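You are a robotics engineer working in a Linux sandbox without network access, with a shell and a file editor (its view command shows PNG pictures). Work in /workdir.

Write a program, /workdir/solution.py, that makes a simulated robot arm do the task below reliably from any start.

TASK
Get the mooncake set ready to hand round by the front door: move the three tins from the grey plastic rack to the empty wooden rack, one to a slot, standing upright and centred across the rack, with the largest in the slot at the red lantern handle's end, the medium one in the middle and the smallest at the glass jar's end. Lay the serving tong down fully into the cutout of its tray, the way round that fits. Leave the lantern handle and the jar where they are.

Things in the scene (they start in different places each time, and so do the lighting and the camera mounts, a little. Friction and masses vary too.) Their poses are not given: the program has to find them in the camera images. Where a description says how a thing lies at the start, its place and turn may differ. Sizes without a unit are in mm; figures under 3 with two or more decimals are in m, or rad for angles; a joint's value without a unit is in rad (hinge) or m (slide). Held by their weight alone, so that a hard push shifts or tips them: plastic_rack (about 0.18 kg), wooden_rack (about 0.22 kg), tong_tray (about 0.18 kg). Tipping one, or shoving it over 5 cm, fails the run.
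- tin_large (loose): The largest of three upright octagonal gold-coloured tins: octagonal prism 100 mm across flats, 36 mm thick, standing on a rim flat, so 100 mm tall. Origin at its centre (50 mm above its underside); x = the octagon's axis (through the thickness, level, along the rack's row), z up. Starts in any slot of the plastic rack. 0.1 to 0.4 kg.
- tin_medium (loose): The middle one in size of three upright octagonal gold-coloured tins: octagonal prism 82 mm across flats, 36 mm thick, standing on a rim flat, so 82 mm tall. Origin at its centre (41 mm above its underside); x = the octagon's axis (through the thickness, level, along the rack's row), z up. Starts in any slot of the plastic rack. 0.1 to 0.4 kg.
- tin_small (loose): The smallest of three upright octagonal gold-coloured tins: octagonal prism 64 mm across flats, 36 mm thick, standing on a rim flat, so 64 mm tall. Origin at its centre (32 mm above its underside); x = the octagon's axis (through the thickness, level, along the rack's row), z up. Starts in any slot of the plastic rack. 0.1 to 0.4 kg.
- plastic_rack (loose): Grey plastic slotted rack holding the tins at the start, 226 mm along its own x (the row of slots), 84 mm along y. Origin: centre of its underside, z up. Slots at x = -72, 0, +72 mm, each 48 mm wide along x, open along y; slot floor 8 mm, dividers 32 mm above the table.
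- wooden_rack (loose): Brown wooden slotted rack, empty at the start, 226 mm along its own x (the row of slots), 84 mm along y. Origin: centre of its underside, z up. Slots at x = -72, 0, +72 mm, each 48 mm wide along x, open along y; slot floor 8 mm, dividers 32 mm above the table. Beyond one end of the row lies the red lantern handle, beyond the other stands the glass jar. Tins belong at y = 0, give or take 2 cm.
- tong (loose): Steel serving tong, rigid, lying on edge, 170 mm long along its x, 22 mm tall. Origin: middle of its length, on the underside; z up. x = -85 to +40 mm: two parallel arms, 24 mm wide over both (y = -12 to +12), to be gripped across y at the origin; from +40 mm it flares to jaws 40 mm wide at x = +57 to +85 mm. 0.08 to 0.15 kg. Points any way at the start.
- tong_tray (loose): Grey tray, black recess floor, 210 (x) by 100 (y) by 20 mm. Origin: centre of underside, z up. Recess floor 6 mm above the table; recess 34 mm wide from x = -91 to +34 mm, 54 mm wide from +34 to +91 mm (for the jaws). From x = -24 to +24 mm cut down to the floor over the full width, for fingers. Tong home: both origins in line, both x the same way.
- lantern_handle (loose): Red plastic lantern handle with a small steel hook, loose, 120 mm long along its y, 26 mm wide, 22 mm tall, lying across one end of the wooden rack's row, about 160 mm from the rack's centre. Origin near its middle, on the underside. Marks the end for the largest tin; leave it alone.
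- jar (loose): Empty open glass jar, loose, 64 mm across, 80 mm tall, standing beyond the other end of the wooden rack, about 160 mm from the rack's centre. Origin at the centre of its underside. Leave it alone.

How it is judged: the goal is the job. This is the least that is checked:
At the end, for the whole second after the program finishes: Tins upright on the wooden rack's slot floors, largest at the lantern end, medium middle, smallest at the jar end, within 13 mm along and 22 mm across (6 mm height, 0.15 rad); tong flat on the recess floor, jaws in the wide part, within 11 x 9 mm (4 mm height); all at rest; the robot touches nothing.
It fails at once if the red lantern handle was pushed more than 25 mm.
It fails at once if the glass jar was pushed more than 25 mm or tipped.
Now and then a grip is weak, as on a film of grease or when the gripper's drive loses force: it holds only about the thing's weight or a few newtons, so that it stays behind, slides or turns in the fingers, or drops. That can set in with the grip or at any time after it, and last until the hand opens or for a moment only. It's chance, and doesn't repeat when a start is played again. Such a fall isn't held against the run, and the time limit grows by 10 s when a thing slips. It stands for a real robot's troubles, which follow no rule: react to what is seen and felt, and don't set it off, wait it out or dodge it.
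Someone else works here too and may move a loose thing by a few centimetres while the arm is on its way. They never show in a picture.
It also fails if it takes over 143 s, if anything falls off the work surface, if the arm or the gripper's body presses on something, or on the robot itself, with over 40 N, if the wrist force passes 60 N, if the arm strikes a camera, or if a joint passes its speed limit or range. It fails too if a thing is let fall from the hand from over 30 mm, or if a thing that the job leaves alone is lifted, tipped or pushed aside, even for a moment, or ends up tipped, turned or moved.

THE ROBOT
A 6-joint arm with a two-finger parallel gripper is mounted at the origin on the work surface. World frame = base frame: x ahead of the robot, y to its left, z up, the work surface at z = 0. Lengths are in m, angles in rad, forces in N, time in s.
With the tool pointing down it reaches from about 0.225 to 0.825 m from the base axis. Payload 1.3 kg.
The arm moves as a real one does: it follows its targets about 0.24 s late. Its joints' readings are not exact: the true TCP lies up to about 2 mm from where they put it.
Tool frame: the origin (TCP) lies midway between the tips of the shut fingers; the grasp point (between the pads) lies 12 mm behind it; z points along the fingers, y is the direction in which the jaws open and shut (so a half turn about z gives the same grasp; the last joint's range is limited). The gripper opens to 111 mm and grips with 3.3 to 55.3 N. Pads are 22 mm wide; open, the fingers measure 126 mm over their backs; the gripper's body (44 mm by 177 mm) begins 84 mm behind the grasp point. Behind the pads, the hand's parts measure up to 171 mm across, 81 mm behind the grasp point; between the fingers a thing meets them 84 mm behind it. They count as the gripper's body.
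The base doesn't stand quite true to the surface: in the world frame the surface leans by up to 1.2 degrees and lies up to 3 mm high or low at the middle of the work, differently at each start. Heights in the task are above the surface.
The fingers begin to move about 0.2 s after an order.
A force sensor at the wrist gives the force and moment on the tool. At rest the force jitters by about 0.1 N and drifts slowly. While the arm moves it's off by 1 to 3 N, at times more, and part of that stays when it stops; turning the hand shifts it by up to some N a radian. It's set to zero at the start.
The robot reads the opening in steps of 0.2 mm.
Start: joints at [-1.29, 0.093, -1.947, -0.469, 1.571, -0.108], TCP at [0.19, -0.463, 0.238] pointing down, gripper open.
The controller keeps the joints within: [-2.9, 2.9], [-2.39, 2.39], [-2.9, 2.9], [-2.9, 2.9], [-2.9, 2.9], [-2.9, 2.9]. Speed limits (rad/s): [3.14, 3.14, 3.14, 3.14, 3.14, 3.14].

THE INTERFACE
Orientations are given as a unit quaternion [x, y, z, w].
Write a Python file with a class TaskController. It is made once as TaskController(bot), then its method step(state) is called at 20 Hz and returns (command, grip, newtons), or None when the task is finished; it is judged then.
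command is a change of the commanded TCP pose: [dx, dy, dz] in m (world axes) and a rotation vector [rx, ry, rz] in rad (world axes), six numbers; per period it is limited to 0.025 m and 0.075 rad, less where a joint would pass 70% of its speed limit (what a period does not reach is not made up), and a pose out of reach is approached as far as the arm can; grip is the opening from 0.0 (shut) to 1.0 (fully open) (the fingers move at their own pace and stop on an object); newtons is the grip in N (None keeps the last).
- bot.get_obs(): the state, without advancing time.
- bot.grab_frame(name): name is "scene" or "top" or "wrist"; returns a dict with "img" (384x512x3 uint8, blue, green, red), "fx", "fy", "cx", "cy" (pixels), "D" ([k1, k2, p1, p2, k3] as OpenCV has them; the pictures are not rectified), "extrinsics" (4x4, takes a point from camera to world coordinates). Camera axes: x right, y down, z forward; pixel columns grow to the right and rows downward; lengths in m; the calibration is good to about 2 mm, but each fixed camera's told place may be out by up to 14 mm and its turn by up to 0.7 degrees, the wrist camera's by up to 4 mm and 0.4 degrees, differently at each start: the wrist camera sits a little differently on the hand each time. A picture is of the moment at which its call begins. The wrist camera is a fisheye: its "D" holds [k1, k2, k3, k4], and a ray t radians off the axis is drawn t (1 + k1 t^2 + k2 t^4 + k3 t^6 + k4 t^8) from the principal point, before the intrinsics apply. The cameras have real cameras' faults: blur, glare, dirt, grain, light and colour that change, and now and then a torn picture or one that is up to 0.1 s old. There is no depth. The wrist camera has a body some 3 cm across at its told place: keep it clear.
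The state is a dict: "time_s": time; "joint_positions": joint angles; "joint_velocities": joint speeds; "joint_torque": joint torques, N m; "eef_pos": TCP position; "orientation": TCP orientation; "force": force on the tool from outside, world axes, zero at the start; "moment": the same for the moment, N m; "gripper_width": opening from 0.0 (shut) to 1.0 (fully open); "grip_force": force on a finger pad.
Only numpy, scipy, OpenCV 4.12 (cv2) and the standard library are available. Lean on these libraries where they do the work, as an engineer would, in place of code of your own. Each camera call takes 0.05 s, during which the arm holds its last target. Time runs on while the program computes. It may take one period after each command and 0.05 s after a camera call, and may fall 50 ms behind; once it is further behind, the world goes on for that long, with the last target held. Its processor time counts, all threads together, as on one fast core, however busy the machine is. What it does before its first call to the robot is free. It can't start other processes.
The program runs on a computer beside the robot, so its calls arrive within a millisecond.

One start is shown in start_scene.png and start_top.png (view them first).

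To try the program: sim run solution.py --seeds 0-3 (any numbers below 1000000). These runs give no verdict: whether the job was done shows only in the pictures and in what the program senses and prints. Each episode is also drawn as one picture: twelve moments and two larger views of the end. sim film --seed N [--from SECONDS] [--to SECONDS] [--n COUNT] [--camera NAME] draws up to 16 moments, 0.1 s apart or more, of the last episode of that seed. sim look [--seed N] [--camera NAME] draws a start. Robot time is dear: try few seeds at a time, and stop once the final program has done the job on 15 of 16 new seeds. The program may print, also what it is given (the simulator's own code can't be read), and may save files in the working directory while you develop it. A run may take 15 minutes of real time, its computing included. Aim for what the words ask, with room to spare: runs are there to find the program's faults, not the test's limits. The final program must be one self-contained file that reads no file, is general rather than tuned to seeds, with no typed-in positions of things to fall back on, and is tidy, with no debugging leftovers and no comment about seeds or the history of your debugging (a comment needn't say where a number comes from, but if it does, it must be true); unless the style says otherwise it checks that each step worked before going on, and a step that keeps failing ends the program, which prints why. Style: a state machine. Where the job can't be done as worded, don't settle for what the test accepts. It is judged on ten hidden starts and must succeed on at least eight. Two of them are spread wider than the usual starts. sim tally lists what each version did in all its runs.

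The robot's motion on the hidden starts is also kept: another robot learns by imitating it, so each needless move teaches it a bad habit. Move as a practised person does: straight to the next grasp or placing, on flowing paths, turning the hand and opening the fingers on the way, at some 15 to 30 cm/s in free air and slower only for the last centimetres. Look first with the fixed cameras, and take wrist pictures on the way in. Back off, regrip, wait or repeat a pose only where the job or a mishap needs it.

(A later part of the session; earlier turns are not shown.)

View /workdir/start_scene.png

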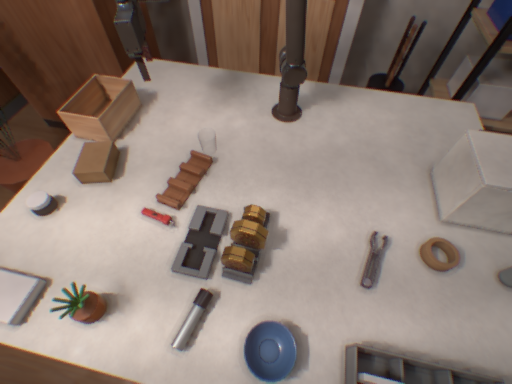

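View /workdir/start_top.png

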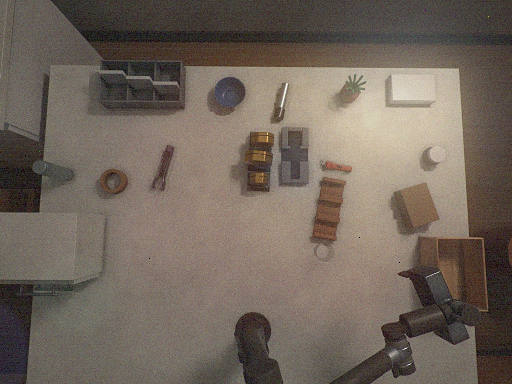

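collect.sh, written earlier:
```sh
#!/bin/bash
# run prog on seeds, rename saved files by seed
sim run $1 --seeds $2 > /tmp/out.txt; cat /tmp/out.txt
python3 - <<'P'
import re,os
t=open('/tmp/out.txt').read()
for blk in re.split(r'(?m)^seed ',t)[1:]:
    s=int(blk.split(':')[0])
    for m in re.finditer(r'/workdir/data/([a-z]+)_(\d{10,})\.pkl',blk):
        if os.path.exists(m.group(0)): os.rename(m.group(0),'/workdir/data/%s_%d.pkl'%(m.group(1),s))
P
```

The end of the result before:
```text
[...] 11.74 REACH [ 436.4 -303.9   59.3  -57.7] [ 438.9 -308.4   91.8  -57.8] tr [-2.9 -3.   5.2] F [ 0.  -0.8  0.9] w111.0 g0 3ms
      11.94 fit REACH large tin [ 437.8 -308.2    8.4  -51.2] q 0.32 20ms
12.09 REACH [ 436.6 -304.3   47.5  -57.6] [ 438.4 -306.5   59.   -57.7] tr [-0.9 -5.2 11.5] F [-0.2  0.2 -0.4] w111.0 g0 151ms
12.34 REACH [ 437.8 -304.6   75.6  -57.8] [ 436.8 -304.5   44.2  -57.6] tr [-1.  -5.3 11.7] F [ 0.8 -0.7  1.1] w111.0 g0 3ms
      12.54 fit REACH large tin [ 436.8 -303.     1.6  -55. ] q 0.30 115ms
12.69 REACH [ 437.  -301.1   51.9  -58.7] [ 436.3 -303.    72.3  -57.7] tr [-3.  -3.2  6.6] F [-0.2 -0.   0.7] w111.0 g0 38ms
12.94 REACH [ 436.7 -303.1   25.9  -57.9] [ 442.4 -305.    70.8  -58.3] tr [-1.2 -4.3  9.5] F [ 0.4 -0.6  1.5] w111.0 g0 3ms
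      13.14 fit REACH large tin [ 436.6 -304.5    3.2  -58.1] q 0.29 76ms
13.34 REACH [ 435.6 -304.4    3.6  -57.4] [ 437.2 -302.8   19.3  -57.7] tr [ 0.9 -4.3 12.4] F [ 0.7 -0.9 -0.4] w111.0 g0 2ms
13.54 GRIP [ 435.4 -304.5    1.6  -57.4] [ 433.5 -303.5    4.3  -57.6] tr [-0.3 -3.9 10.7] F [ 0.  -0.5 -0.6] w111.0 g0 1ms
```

```bash
cd /workdir && sim --help; sim tally --help; cat dev/collect.sh; grep -l "left alone" /tmp/bash_jobs.*/*/stdout | xargs grep -h -i -e "left alone" -e "shift" -e "moved" | grep -v -e '^ ' -e version | cut -c1-500 | tail -30
```

```bash
cd /workdir && cat dev/lib.py dev/tr.py; cat dev/bench.py | head -50
```

```text
usage: sim [-h] {run,look,film,tally} ...

positional arguments:
  {run,look,film,tally}

options:
  -h, --help            show this help message and exit
usage: sim tally [-h] [program]

positional arguments:
  program

options:
  -h, --help  show this help message and exit
#!/bin/bash
# run prog on seeds, rename saved files by seed
sim run $1 --seeds $2 > /tmp/out.txt; cat /tmp/out.txt
python3 - <<'P'
import re,os
t=open('/tmp/out.txt').read()
for blk in re.split(r'(?m)^seed ',t)[1:]:
    s=int(re.match(r"\d+",blk).group(0))
    for m in re.finditer(r'/workdir/data/([a-z]+)_(\d{10,})\.pkl',blk):
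        if os.path.exists(m.group(0)): os.rename(m.group(0),'/workdir/data/%s_%d.pkl'%(m.group(1),s))
P
```

```text
import glob,pickle,time,sys,os
src=''.join(open(f).read() for f in sorted(glob.glob('/workdir/parts/*.py')))
open('/workdir/solution.py','w').write(src)
sys.path.insert(0,'/workdir')
from solution import *
np.set_printoptions(precision=4,suppress=True,linewidth=170)
def load(n): return pickle.load(open(f'/workdir/data/{n}.pkl','rb'))
def tool(st):
    T=np.eye(4);T[:3,:3]=Rotation.from_quat(st['orientation']).as_matrix();T[:3,3]=st['eef_pos'];return T
def show(T): return np.r_[T[:3,3]*1000,np.degrees(yaw_of(T))].round(1)
def bright(img): return np.clip(img*min(3,150/np.median(img)),0,255).astype('u1')
def draw(img,view,items,k=2,others=()):
    im=cv2.resize(bright(img),None,fx=k,fy=k,interpolation=cv2.INTER_CUBIC)
    for m,T in items:
        p,t=view.visible(m,T,[o for o in list(items)+list(others) if o[1] is not T])
        for u,v in view.project(p): cv2.circle(im,(int((u+.5)*k),int((v+.5)*k)),1,(0,255,0),-1 )
    return im
def grid(ims,n):
    ims=list(ims)+[ims[0]*0]*(-len(ims)%n)
    return np.vstack([np.hstack(ims[i:i+n]) for i in range(0,len(ims),n)])
def events(n):
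    out=[]
    with open(f'/workdir/data/run_{n}.pkl','rb') as f:
        while True:
            try: out.append(pickle.load(f))
            except Exception: return out
            if out[-1][0]=='frame' and out[-1][3]['img'].ndim<3: out[-1][3]['img']=cv2.imdecode(out[-1][3]['img'],1)
def fits(seed):
    out=[]
    for e in events(seed):
        if e[0]=='frame' and e[1]=='wrist': fr=e
        if e[0]=='follow':
            st=fr[2]; T=tool(st); w=st['gripper_width']*.111
            hand=[(f,T@pose((0,s*w/2,0))) for s,f in FINGERS.items()]+[(HAND_BODY,T)]
            out.append(dict(state=e[1],name=e[2],before=e[3],fit=e[4],q=e[5],T=e[6],cam=e[7],poses=e[8],held=e[9],prisms=e[11],st=st,frame=fr[3],tool=T,hand=hand,t=st['time_s'],seed=seed))
    return out
def mkview(f):
    v=View(f['frame'],True); v.camera=f['cam']; return v
from lib import *
a,b=(float(sys.argv[2]),float(sys.argv[3])) if len(sys.argv)>2 else (0,999)
t=0
for e in events(sys.argv[1]):
    if e[0]=='frame': t=e[2]['time_s']
    if e[0]=='step': t=e[1]['time_s']
    if not a<=t<=b: continue
    if e[0]=='follow': print('      %.2f fit'%t,e[1],e[2],None if e[4] is None else show(e[4]),'q %.2f'%e[5],'%dms'%(e[10]*1000))
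    if e[0]=='step' and len(sys.argv)<5:
        st=e[1]; k=np.array([1000,1000,1000,57.3]); print('%.2f'%t,e[2][:5],(e[4][:4]*k).round(1),(e[5][:4]*k).round(1),'tr',(e[6][:3]*1000).round(1),'F',st['force'].round(1),'w%.1f g%.0f'%(st['gripper_width']*111,st['grip_force']),'%dms'%(e[8]*1000))
    if e[0]=='hand': print('      %.2f hand'%t,(e[1][:3,3]*1000).round(1),Rotation.from_matrix(e[1][:3,:3]).apply([0,0,1]).round(2),'q %.2f'%e[2],e[3])
    if e[0]=='fallen': print('      %.2f fallen'%t,show(e[3][0]),e[3][0][2,:3].round(2),'q %.2f'%e[3][1])
from lib import *
import solution as S
from multiprocessing import Pool
def phases(seed):
    out=[]
    for f in fits(seed):
        if f['state']=='CHECK': continue
        if not out or (out[-1][-1]['state'],out[-1][-1]['name'])!=(f['state'],f['name']) or f['t']-out[-1][-1]['t']>1: out.append([])
        out[-1].append(f)
    return [p for p in out if len(p)>3]
def run(a):
    seed,kinds=a; rng=np.random.default_rng(seed); R=[]
    for p in phases(seed):
        f=p[-1]; n=f['name']; kind=('tong' if n==TONG else 'tin') if f['state']=='REACH' else ('tray' if n==TONG else 'wood')
        if kind not in kinds: continue
        m={'tong':S.MODELS[TONG],'tray':S.MODELS[TRAY],'tin':S.MODELS[n]}.get(kind) or S.Model(S.MODELS[WOOD].prisms+f['prisms'][5:],6*MM,2.0)
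        def oth(f):
            skip=[n] if f['state']=='REACH' else [TRAY] if n==TONG else [WOOD]+World(f['poses'],None).tins_in(WOOD)
            return f['hand']+[(S.MODELS[k],T) for k,T in f['poses'].items() if k not in skip+[JAR]]+([(S.MODELS[n],f['tool']@f['held'])] if f['held'] is not None else [])
        V=[mkview(f) for f in p]
        ref=[S.refine(v,m,p[-1]['T'],oth(f),resting(.008))[0] for v,f in zip(V[-3:],p[-3:])]
        T0=level(*np.median([r[:3,3] for r in ref],0),yaw_of(ref[-1]))
        for v,f in list(zip(V,p))[-7:]:
            for k in range(2):
                tr=S.Track(m,nudged(T0,rng.uniform(-1,1,3)*[.04,.04,.007],(0,0,rng.uniform(-.2,.2)))); tr.follow(v,oth(f))
                R.append((kind,seed,f['t'],*((tr.T-T0)[:3,3]@T0[:3,:3]*1000),np.degrees(wrap(yaw_of(tr.T)-yaw_of(T0))),tr.agreement))
    return R
def bench(seeds,kinds,verbose=False):
    with Pool(4) as P: R=sum(P.map(run,[(s,kinds) for s in seeds]),[])
    for k in kinds:
        A=np.array([r[3:] for r in R if r[0]==k]); e=np.abs(A[:,:4]); bad=(e[:,:2].max(1)>3)|(e[:,2]>4)
        print(k,len(A),'bad %.3f gross %.3f'%(bad.mean(),(e[:,:2].max(1)>8).mean()),'p50',np.percentile(e,50,0).round(1),'p90',np.percentile(e,90,0).round(1),'q',np.percentile(A[~bad,4],[1,10,50]).round(2))
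        if verbose:
            for r in R:
                if r[0]==k and max(abs(r[3]),abs(r[4]))>verbose: print('   ',r[1],np.round(r[2:],2))
if __name__=='__main__':
    bench(eval(sys.argv[1]),sys.argv[2].split(','),float(sys.argv[3]) if len(sys.argv)>3 else 0)
```

```bash
cd /workdir && cat /tmp/out.txt | cut -c1-900; cat > dev/t20.py <<'E'
from lib import *
F=[f for f in fits(7) if 7.6<f['t']<13.3]
ims=[]
for f in F[::4][:8]:
    v=mkview(f); ims.append(draw(f['frame']['img'],v,[(MODELS[f['name']],f['T'])],1,f['hand']))
    print(round(f['t'],2),show(f['T']),f['T'][2,:3].round(2),round(f['q'],2))
cv2.imwrite('/workdir/pics/a.png',grid(ims,4))
E
cd dev && python3 t20.py
```

View /workdir/pics/a.png

```text
seed 7: ran (69.26 s, 1.71 s of it while the program computed)
  peaks (forces smoothed over 0.04 s; joint_speed as a share of its limit): {'wrist_N': 10.96, 'joint_speed': 0.47}
  printed:
    /workdir/data/run_1799220389337192678.pkl
    DROP large tin 4.7
    5.3 s: the large tin slipped out of the fingers.
    17.3 s: the hand bumped into something on its way to the large tin.
    DROP small tin 36.9
    37.5 s: the small tin slipped out of the fingers.
    DROP medium tin 48.6
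    49.3 s: the medium tin slipped out of the fingers.
    DROP tong 60.9
    61.6 s: the tong slipped out of the fingers.
    reach@0.0 grip@3.4 carry@3.8 find@5.3 reach@6.7 grip@13.5 carry@13.8 set_d@15.8 relea@16.8 check@17.1 reach@17.2 find@17.3 reach@18.8 grip@21.6 carry@21.9 set_d@24.7 relea@25.8 check@26.1 reach@26.2 grip@29.4 carry@29.8 set_d@31.8 relea@32.8 check@33.0 reach@33.2 grip@35.7 carry@36.1 find@37.5 reach@39.0 grip@40.7 carry@41.1 set_d@42.9 relea@43.9 check@44.1 reach@44.3 grip@46.9 carry@47.3 find@49.3 reach@50.7 grip@53.1 carry@53.5 set_d@55.1 relea@56.0 check@56.2 reach@56.4 grip@59.6 carry@60.0 find@61.6 reach@63.1 grip@64.5 carry@65.0 set_d@66.0 relea@67.0 check@67.2 leave@67.4 done@67.9 todo []
seed 9: ran (54.2 s, 1.5 s of it while the program computed)
  peaks (forces smoothed over 0.04 s; joint_speed as a share of its limit): {'wrist_N': 6.07, 'joint_speed': 0.35}; upsets: ['tong was moved 22 mm at 7.1 s']
  printed:
    /workdir/data/run_1799220389315918100.pkl
    DROP large tin 6.6
    7.2 s: the large tin slipped out of the fingers.
    DROP tong 18.7
    19.4 s: the tong slipped out of the fingers.
    DROP small tin 29.8
    30.5 s: the small tin slipped out of the fingers.
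    32.0 s: the small tin is not in view.
    DROP medium tin 45.3
    46.0 s: the medium tin slipped out of the fingers.
    reach@0.0 grip@4.6 carry@5.0 find@7.2 reach@8.9 grip@10.7 carry@11.1 set_d@13.1 relea@14.1 check@14.4 reach@14.5 grip@17.0 carry@17.5 find@19.4 reach@20.5 grip@22.4 carry@22.8 set_d@24.3 relea@25.1 check@25.4 reach@25.5 grip@28.3 carry@28.7 find@30.5 reach@33.1 grip@34.6 carry@35.0 set_d@37.4 relea@38.4 check@38.7 reach@38.8 grip@42.7 carry@43.1 find@46.0 reach@47.5 grip@49.3 carry@49.7 set_d@50.8 relea@51.8 check@52.0 leave@52.2 done@52.8 todo []
seed 7 drawn, picture: /workdir/pics/film_72_7.png
seed 9 drawn, picture: /workdir/pics/film_72_9.png
2 run
7.74 [ 439.1 -307.2   16.6  -66.8] [0.93 0.05 0.37] 0.38
8.34 [ 438.3 -307.1   13.8  -65.3] [0.93 0.05 0.36] 0.39
8.94 [ 438.  -308.5   10.5  -60.5] [0.93 0.02 0.36] 0.35
9.54 [ 437.2 -300.7   -0.9  -68.7] [0.88 0.08 0.46] 0.29
10.14 [ 437.6 -307.2    7.3  -63. ] [0.92 0.03 0.4 ] 0.36
10.74 [ 437.2 -307.3    9.8  -60.8] [0.88 0.03 0.48] 0.26
11.34 [ 436.7 -306.5    6.   -52.9] [ 0.9  -0.04  0.43] 0.3
11.94 [ 437.8 -308.2    8.4  -51.2] [ 0.92 -0.04  0.38] 0.32
```

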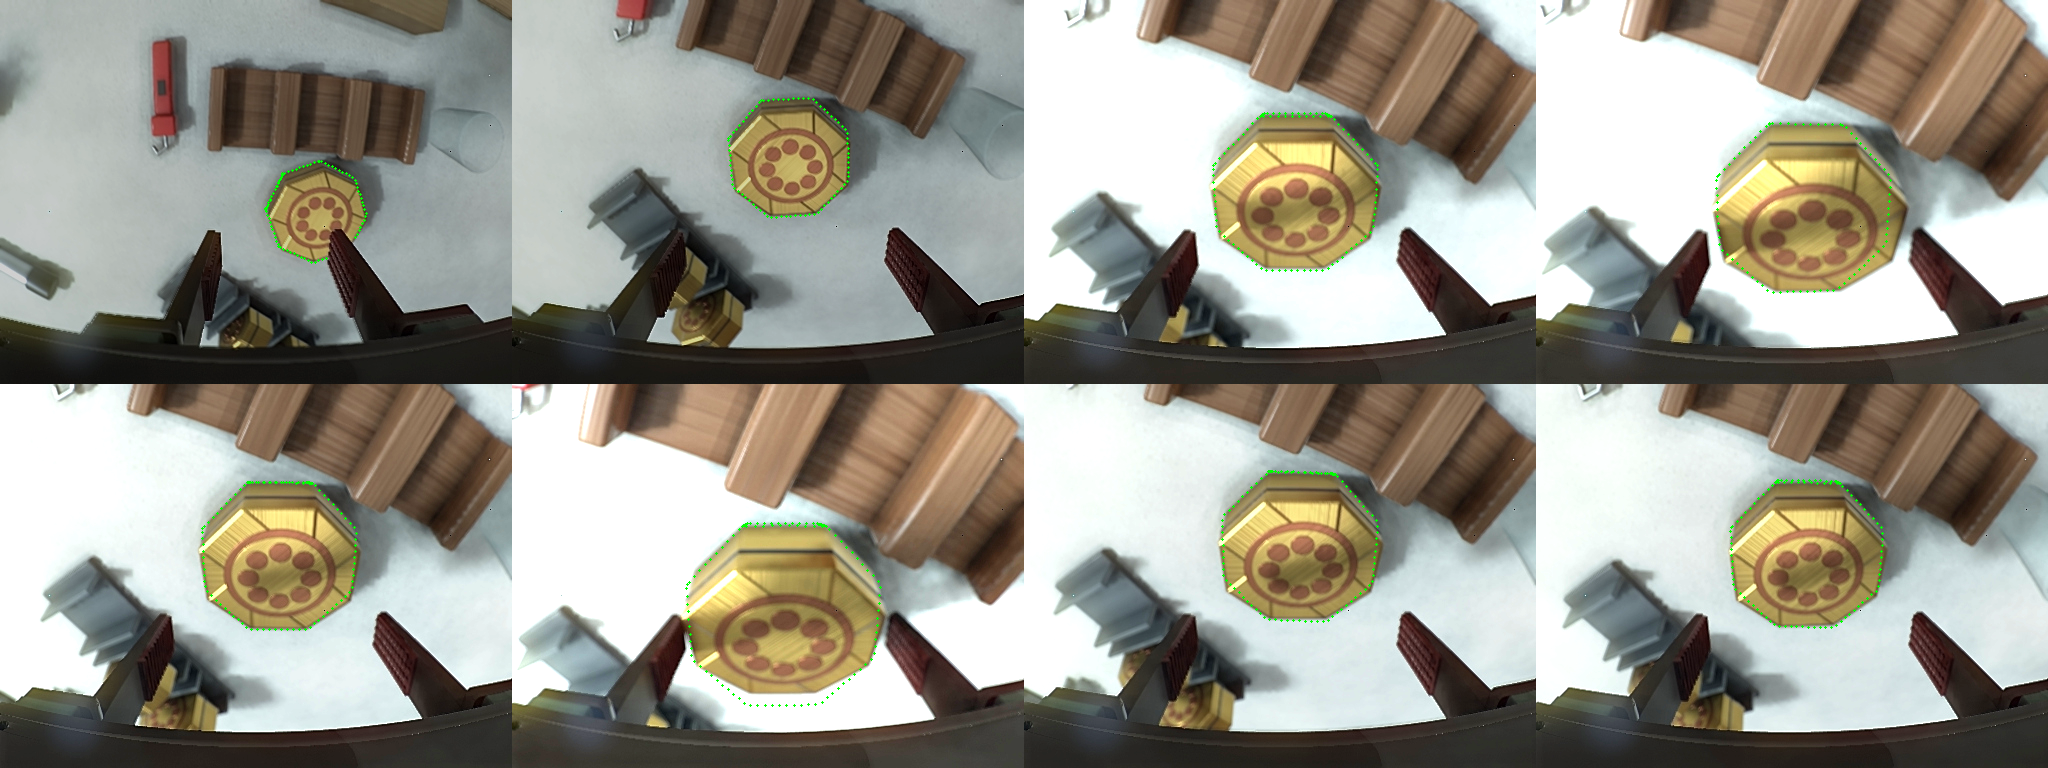

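```bash
cd /workdir && cat > dev/moved.py <<'E'
from lib import *
ims=[]
for s in sys.argv[1:]:
    E=events(s)
    a=[e[3] for e in E if e[0]=='frame' and e[1]=='top'][0]['img']; b=[e[2] for e in E if e[0]=='final' and e[1]=='top']
    if not b: continue
    b=b[0]['img']
    g=lambda i: cv2.cvtColor(i,6).astype('f4')/np.median(cv2.cvtColor(i,6))*150
    ims.append(cv2.resize(np.clip(np.dstack([g(b),g(b),g(a)]),0,255).astype('u1'),None,fx=2,fy=2,interpolation=cv2.INTER_CUBIC))
cv2.imwrite('/workdir/pics/a.png',grid(ims,2))
E
cd dev; python3 moved.py 0 46 48 6
```

View /workdir/pics/a.png

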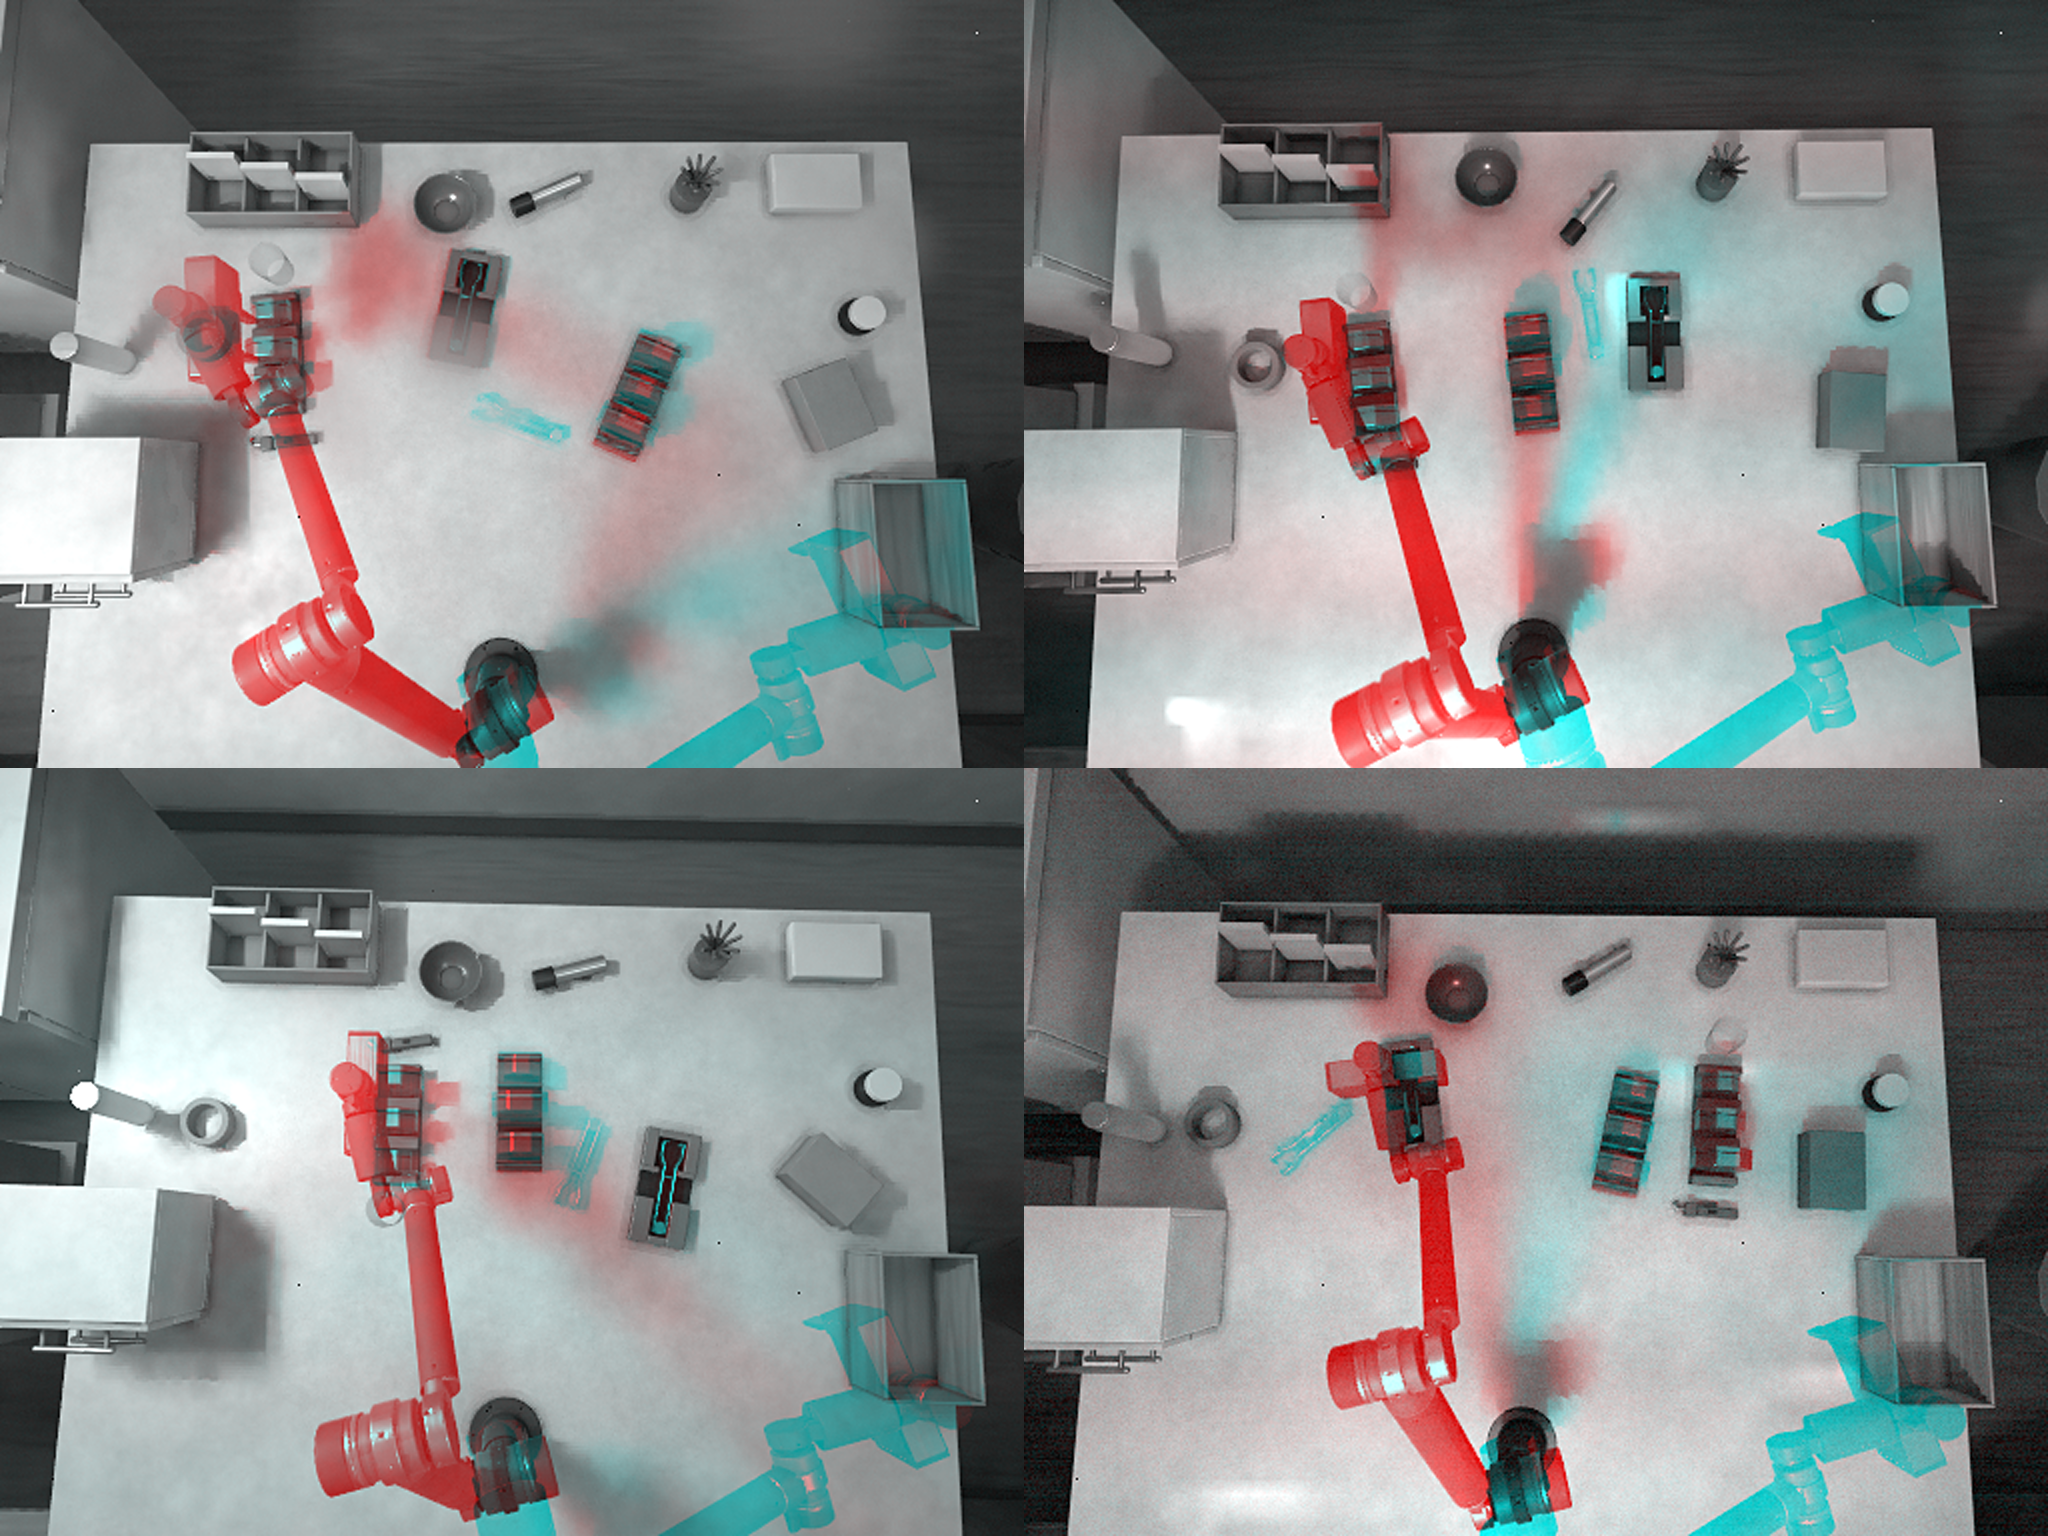

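```bash
cd /workdir && cat > dev/moved2.py <<'E'
from lib import *
for s in sys.argv[1:]:
    E=events(s); print('seed',s)
    A={n:View([e[3] for e in E if e[0]=='frame' and e[1]==n][0],False) for n in('top','scene')}
    B={e[1]:View(e[2],False) for e in E if e[0]=='final'}
    if B:
        (top,scene),_=survey([A['top'],A['scene']])
        for cam,K in(('top',top),('scene',scene)):
            r=[]
            for n in (PLASTIC,WOOD,TRAY,HANDLE):
                a,qa=best_fit(A[cam],MODELS[n],K[n],[(MODELS[t],K[t]) for t in TIN_SIZE],.006,.05,resting(0),2)
                b,qb=best_fit(B[cam],MODELS[n],a,[],.015,.1,resting(0),3)
                r.append('%s %s q%.2f/%.2f'%(n[:4],show(np.linalg.inv(a)@b)[[0,1,3]],qa,qb))
            print('  ',cam,' | '.join(r))
    S=[e for e in E if e[0]=='step']
    for i in range(1,len(S)):
        if S[i][2]=='CARRY' and S[i-1][2]=='GRIP':
            p0=S[i][5]; R=level(0,0,0,p0[3])[:2,:2]
            seq=[e for e in S[i:i+40] if e[5][2]-p0[2]<0.026 and e[2]=='CARRY']
            d=np.array([np.r_[(e[5][:2]-p0[:2])@R*1000,np.degrees(e[5][3]-p0[3])] for e in seq])
            F=np.array([e[1]['force'][:2] for e in S[i-8:i+len(seq)]])
            print('   lift',S[i][3],'t%.1f'%S[i][1]['time_s'],'max along,across,yaw',np.abs(d).max(0).round(1),'Fxy range',np.ptp(F,axis=0).round(1))
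E
cd dev; python3 moved2.py 0 46 48 49 6 7 9
```

```text
seed 0
   top plas [11.6 -0.3 -0.9] q0.23/0.24 | wood [-10.8  -1.3  -1.9] q0.28/0.10 | tray [0.1 3.4 0.9] q0.34/0.26 | lant [0.3 8.7 0.8] q0.29/0.05
   scene plas [10.9 -0.8 -1.4] q0.16/0.23 | wood [-16.5   1.   -0.2] q0.23/0.08 | tray [-0.   4.   0.2] q0.33/0.27 | lant [-1.   9.4  3.3] q0.20/0.18
   lift large tin t3.5 max along,across,yaw [3.7 5.6 0.2] Fxy range [2.3 1.6]
   lift large tin t7.4 max along,across,yaw [2.9 7.6 0.6] Fxy range [3.  2.1]
   lift small tin t16.2 max along,across,yaw [4.1 6.9 1.1] Fxy range [1.3 1. ]
   lift tong t25.6 max along,across,yaw [2.8 5.9 2.3] Fxy range [13.   3.3]
   lift medium tin t33.0 max along,across,yaw [1.  6.9 0.1] Fxy range [2.1 1.1]
seed 46
   top plas [-7.   0.9  1.7] q0.30/0.28 | wood [-7.7  0.6 -0.6] q0.32/0.15 | tray [-0.5  0.2 -0.5] q0.36/0.35 | lant [4.2 0.5 1.5] q0.28/0.06
   scene plas [-6.2  1.1  1.6] q0.29/0.35 | wood [ 1.  -0.7  0.4] q0.27/0.13 | tray [-0.5  0.5 -0.3] q0.33/0.32 | lant [-1.1 -1.   4. ] q0.19/0.17
   lift tong t4.4 max along,across,yaw [4.3 2.7 0.1] Fxy range [1.3 4.4]
   lift large tin t10.6 max along,across,yaw [10.   6.9  0.3] Fxy range [3.2 1.6]
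   lift small tin t17.5 max along,across,yaw [7.5 5.5 0.2] Fxy range [2.5 1.4]
   lift medium tin t24.1 max along,across,yaw [1.8 6.6 0.2] Fxy range [1.7 1.2]
seed 48
   top plas [-5.5 -0.1  0.5] q0.27/0.30 | wood [ 3.8 -0.1  1.2] q0.32/0.11 | tray [-0.2  1.4 -0.8] q0.39/0.27 | lant [-0.1  1.8  1.6] q0.27/0.24
   scene plas [-1.8  0.   0.9] q0.30/0.29 | wood [-0.5  0.7  0.3] q0.27/0.14 | tray [0.6 0.2 0.3] q0.26/0.23 | lant [ 0.1 -0.6  2.8] q0.18/0.21
   lift tong t4.1 max along,across,yaw [4.  1.3 4.2] Fxy range [2.  1.6]
   lift large tin t13.0 max along,across,yaw [8.3 7.8 0.2] Fxy range [2.1 2.2]
   lift small tin t19.1 max along,across,yaw [0.9 7.4 0.3] Fxy range [1.8 1.4]
   lift medium tin t25.5 max along,across,yaw [2.8 6.5 0.3] Fxy range [2.5 1.1]
seed 49
   lift large tin t3.2 max along,across,yaw [8.9 7.  0.3] Fxy range [1.9 1.2]
   lift small tin t13.3 max along,across,yaw [3.  6.4 0.4] Fxy range [1.9 1.3]
   lift tong t22.2 max along,across,yaw [13.4 27.7 32.9] Fxy range [2.3 1.7]
   lift tong t29.9 max along,across,yaw [3.5 4.8 4. ] Fxy range [2.6 1.1]
   lift medium tin t37.9 max along,across,yaw [3.5 6.9 0.1] Fxy range [2.1 1.8]
seed 6
   top plas [-9.7  0.2  0.6] q0.21/0.27 | wood [-15.   -0.8  -1.3] q0.25/0.20 | tray [-0.3 -2.8  0.1] q0.39/0.13 | lant [-0.4 -0.3 -0. ] q0.29/0.31
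   scene plas [ 7.8 -1.4 -0.4] q0.15/0.30 | wood [-1.1  0.3 -0.1] q0.26/0.10 | tray [ 5.  -4.   4.1] q0.34/0.16 | lant [0.5 1.5 3.1] q0.20/0.19
   lift large tin t3.5 max along,across,yaw [171.3  61.8   9.4] Fxy range [2.2 2.1]
   lift small tin t10.3 max along,across,yaw [1.2 6.4 0.6] Fxy range [2.4 1. ]
   lift medium tin t15.9 max along,across,yaw [1.2 7.5 0.5] Fxy range [1.9 1.9]
   lift tong t25.0 max along,across,yaw [9.3 4.2 8.2] Fxy range [1.2 1.3]
seed 7
   top plas [ 8.9  0.3 -0.8] q0.24/0.29 | wood [-3.9 -1.3 -0.1] q0.32/0.27 | tray [-3.2 -1.6 -0.6] q0.33/0.16 | lant [-0.2 -0.1 -0.4] q0.24/0.24
   scene plas [ 2.4 -1.1 -0.6] q0.21/0.23 | wood [-3.9 -1.5  0.9] q0.28/0.16 | tray [ 0.9 -1.1  0.6] q0.34/0.23 | lant [-0.6 -1.7  4. ] q0.22/0.22
   lift large tin t3.8 max along,across,yaw [7.6 6.2 1.3] Fxy range [2.7 1.6]
   lift large tin t13.8 max along,across,yaw [150.3  95.4   0.5] Fxy range [8.9 3.2]
   lift large tin t21.9 max along,across,yaw [2.6 6.1 1.1] Fxy range [3.5 2.1]
   lift large tin t29.8 max along,across,yaw [9.2 1.5 2.3] Fxy range [2.4 2.8]
   lift small tin t36.1 max along,across,yaw [9.  5.  0.9] Fxy range [2.4 1.4]
   lift small tin t41.1 max along,across,yaw [9.  5.6 2.6] Fxy range [1.8 2.5]
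   lift medium tin t47.3 max along,across,yaw [6.  5.9 1.1] Fxy range [2.4 1.8]
   lift medium tin t53.5 max along,across,yaw [9.9 7.1 5.6] Fxy range [2.1 1.7]
   lift tong t60.0 max along,across,yaw [ 4.8 12.4  3.7] Fxy range [3.2 0.7]
   lift tong t65.0 max along,across,yaw [7.2 5.2 1.7] Fxy range [1.3 1. ]
seed 9
   top plas [-2.7  1.5 -0.5] q0.21/0.16 | wood [-14.2  -1.2   0.2] q0.18/0.13 | tray [-0.6 -0.2 -0.2] q0.36/0.31 | lant [-14.7   3.2 -12.8] q0.34/0.15
   scene plas [-0.4  1.3  1.4] q0.17/0.35 | wood [ 0.8  0.5 -0.2] q0.29/0.16 | tray [ 0.1 -0.6 -0.2] q0.35/0.27 | lant [-3.3 20.1  3.3] q0.18/0.15
   lift large tin t5.0 max along,across,yaw [6.5 5.4 0.5] Fxy range [2.5 2. ]
   lift large tin t11.1 max along,across,yaw [1.4 7.3 0.8] Fxy range [3. 1.]
   lift tong t17.5 max along,across,yaw [11.6 10.   1.8] Fxy range [1.8 0.8]
   lift tong t22.8 max along,across,yaw [ 3.7 10.   1.7] Fxy range [2.  2.2]
   lift small tin t28.7 max along,across,yaw [4.5 4.1 0.4] Fxy range [1.3 0.8]
   lift small tin t35.0 max along,across,yaw [2.1 4.5 2.5] Fxy range [1.8 3.6]
   lift medium tin t43.1 max along,across,yaw [4.2 5.4 0.4] Fxy range [2.4 2.1]
   lift medium tin t49.7 max along,across,yaw [4.4 4.5 2.4] Fxy range [1.7 1.4]
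```

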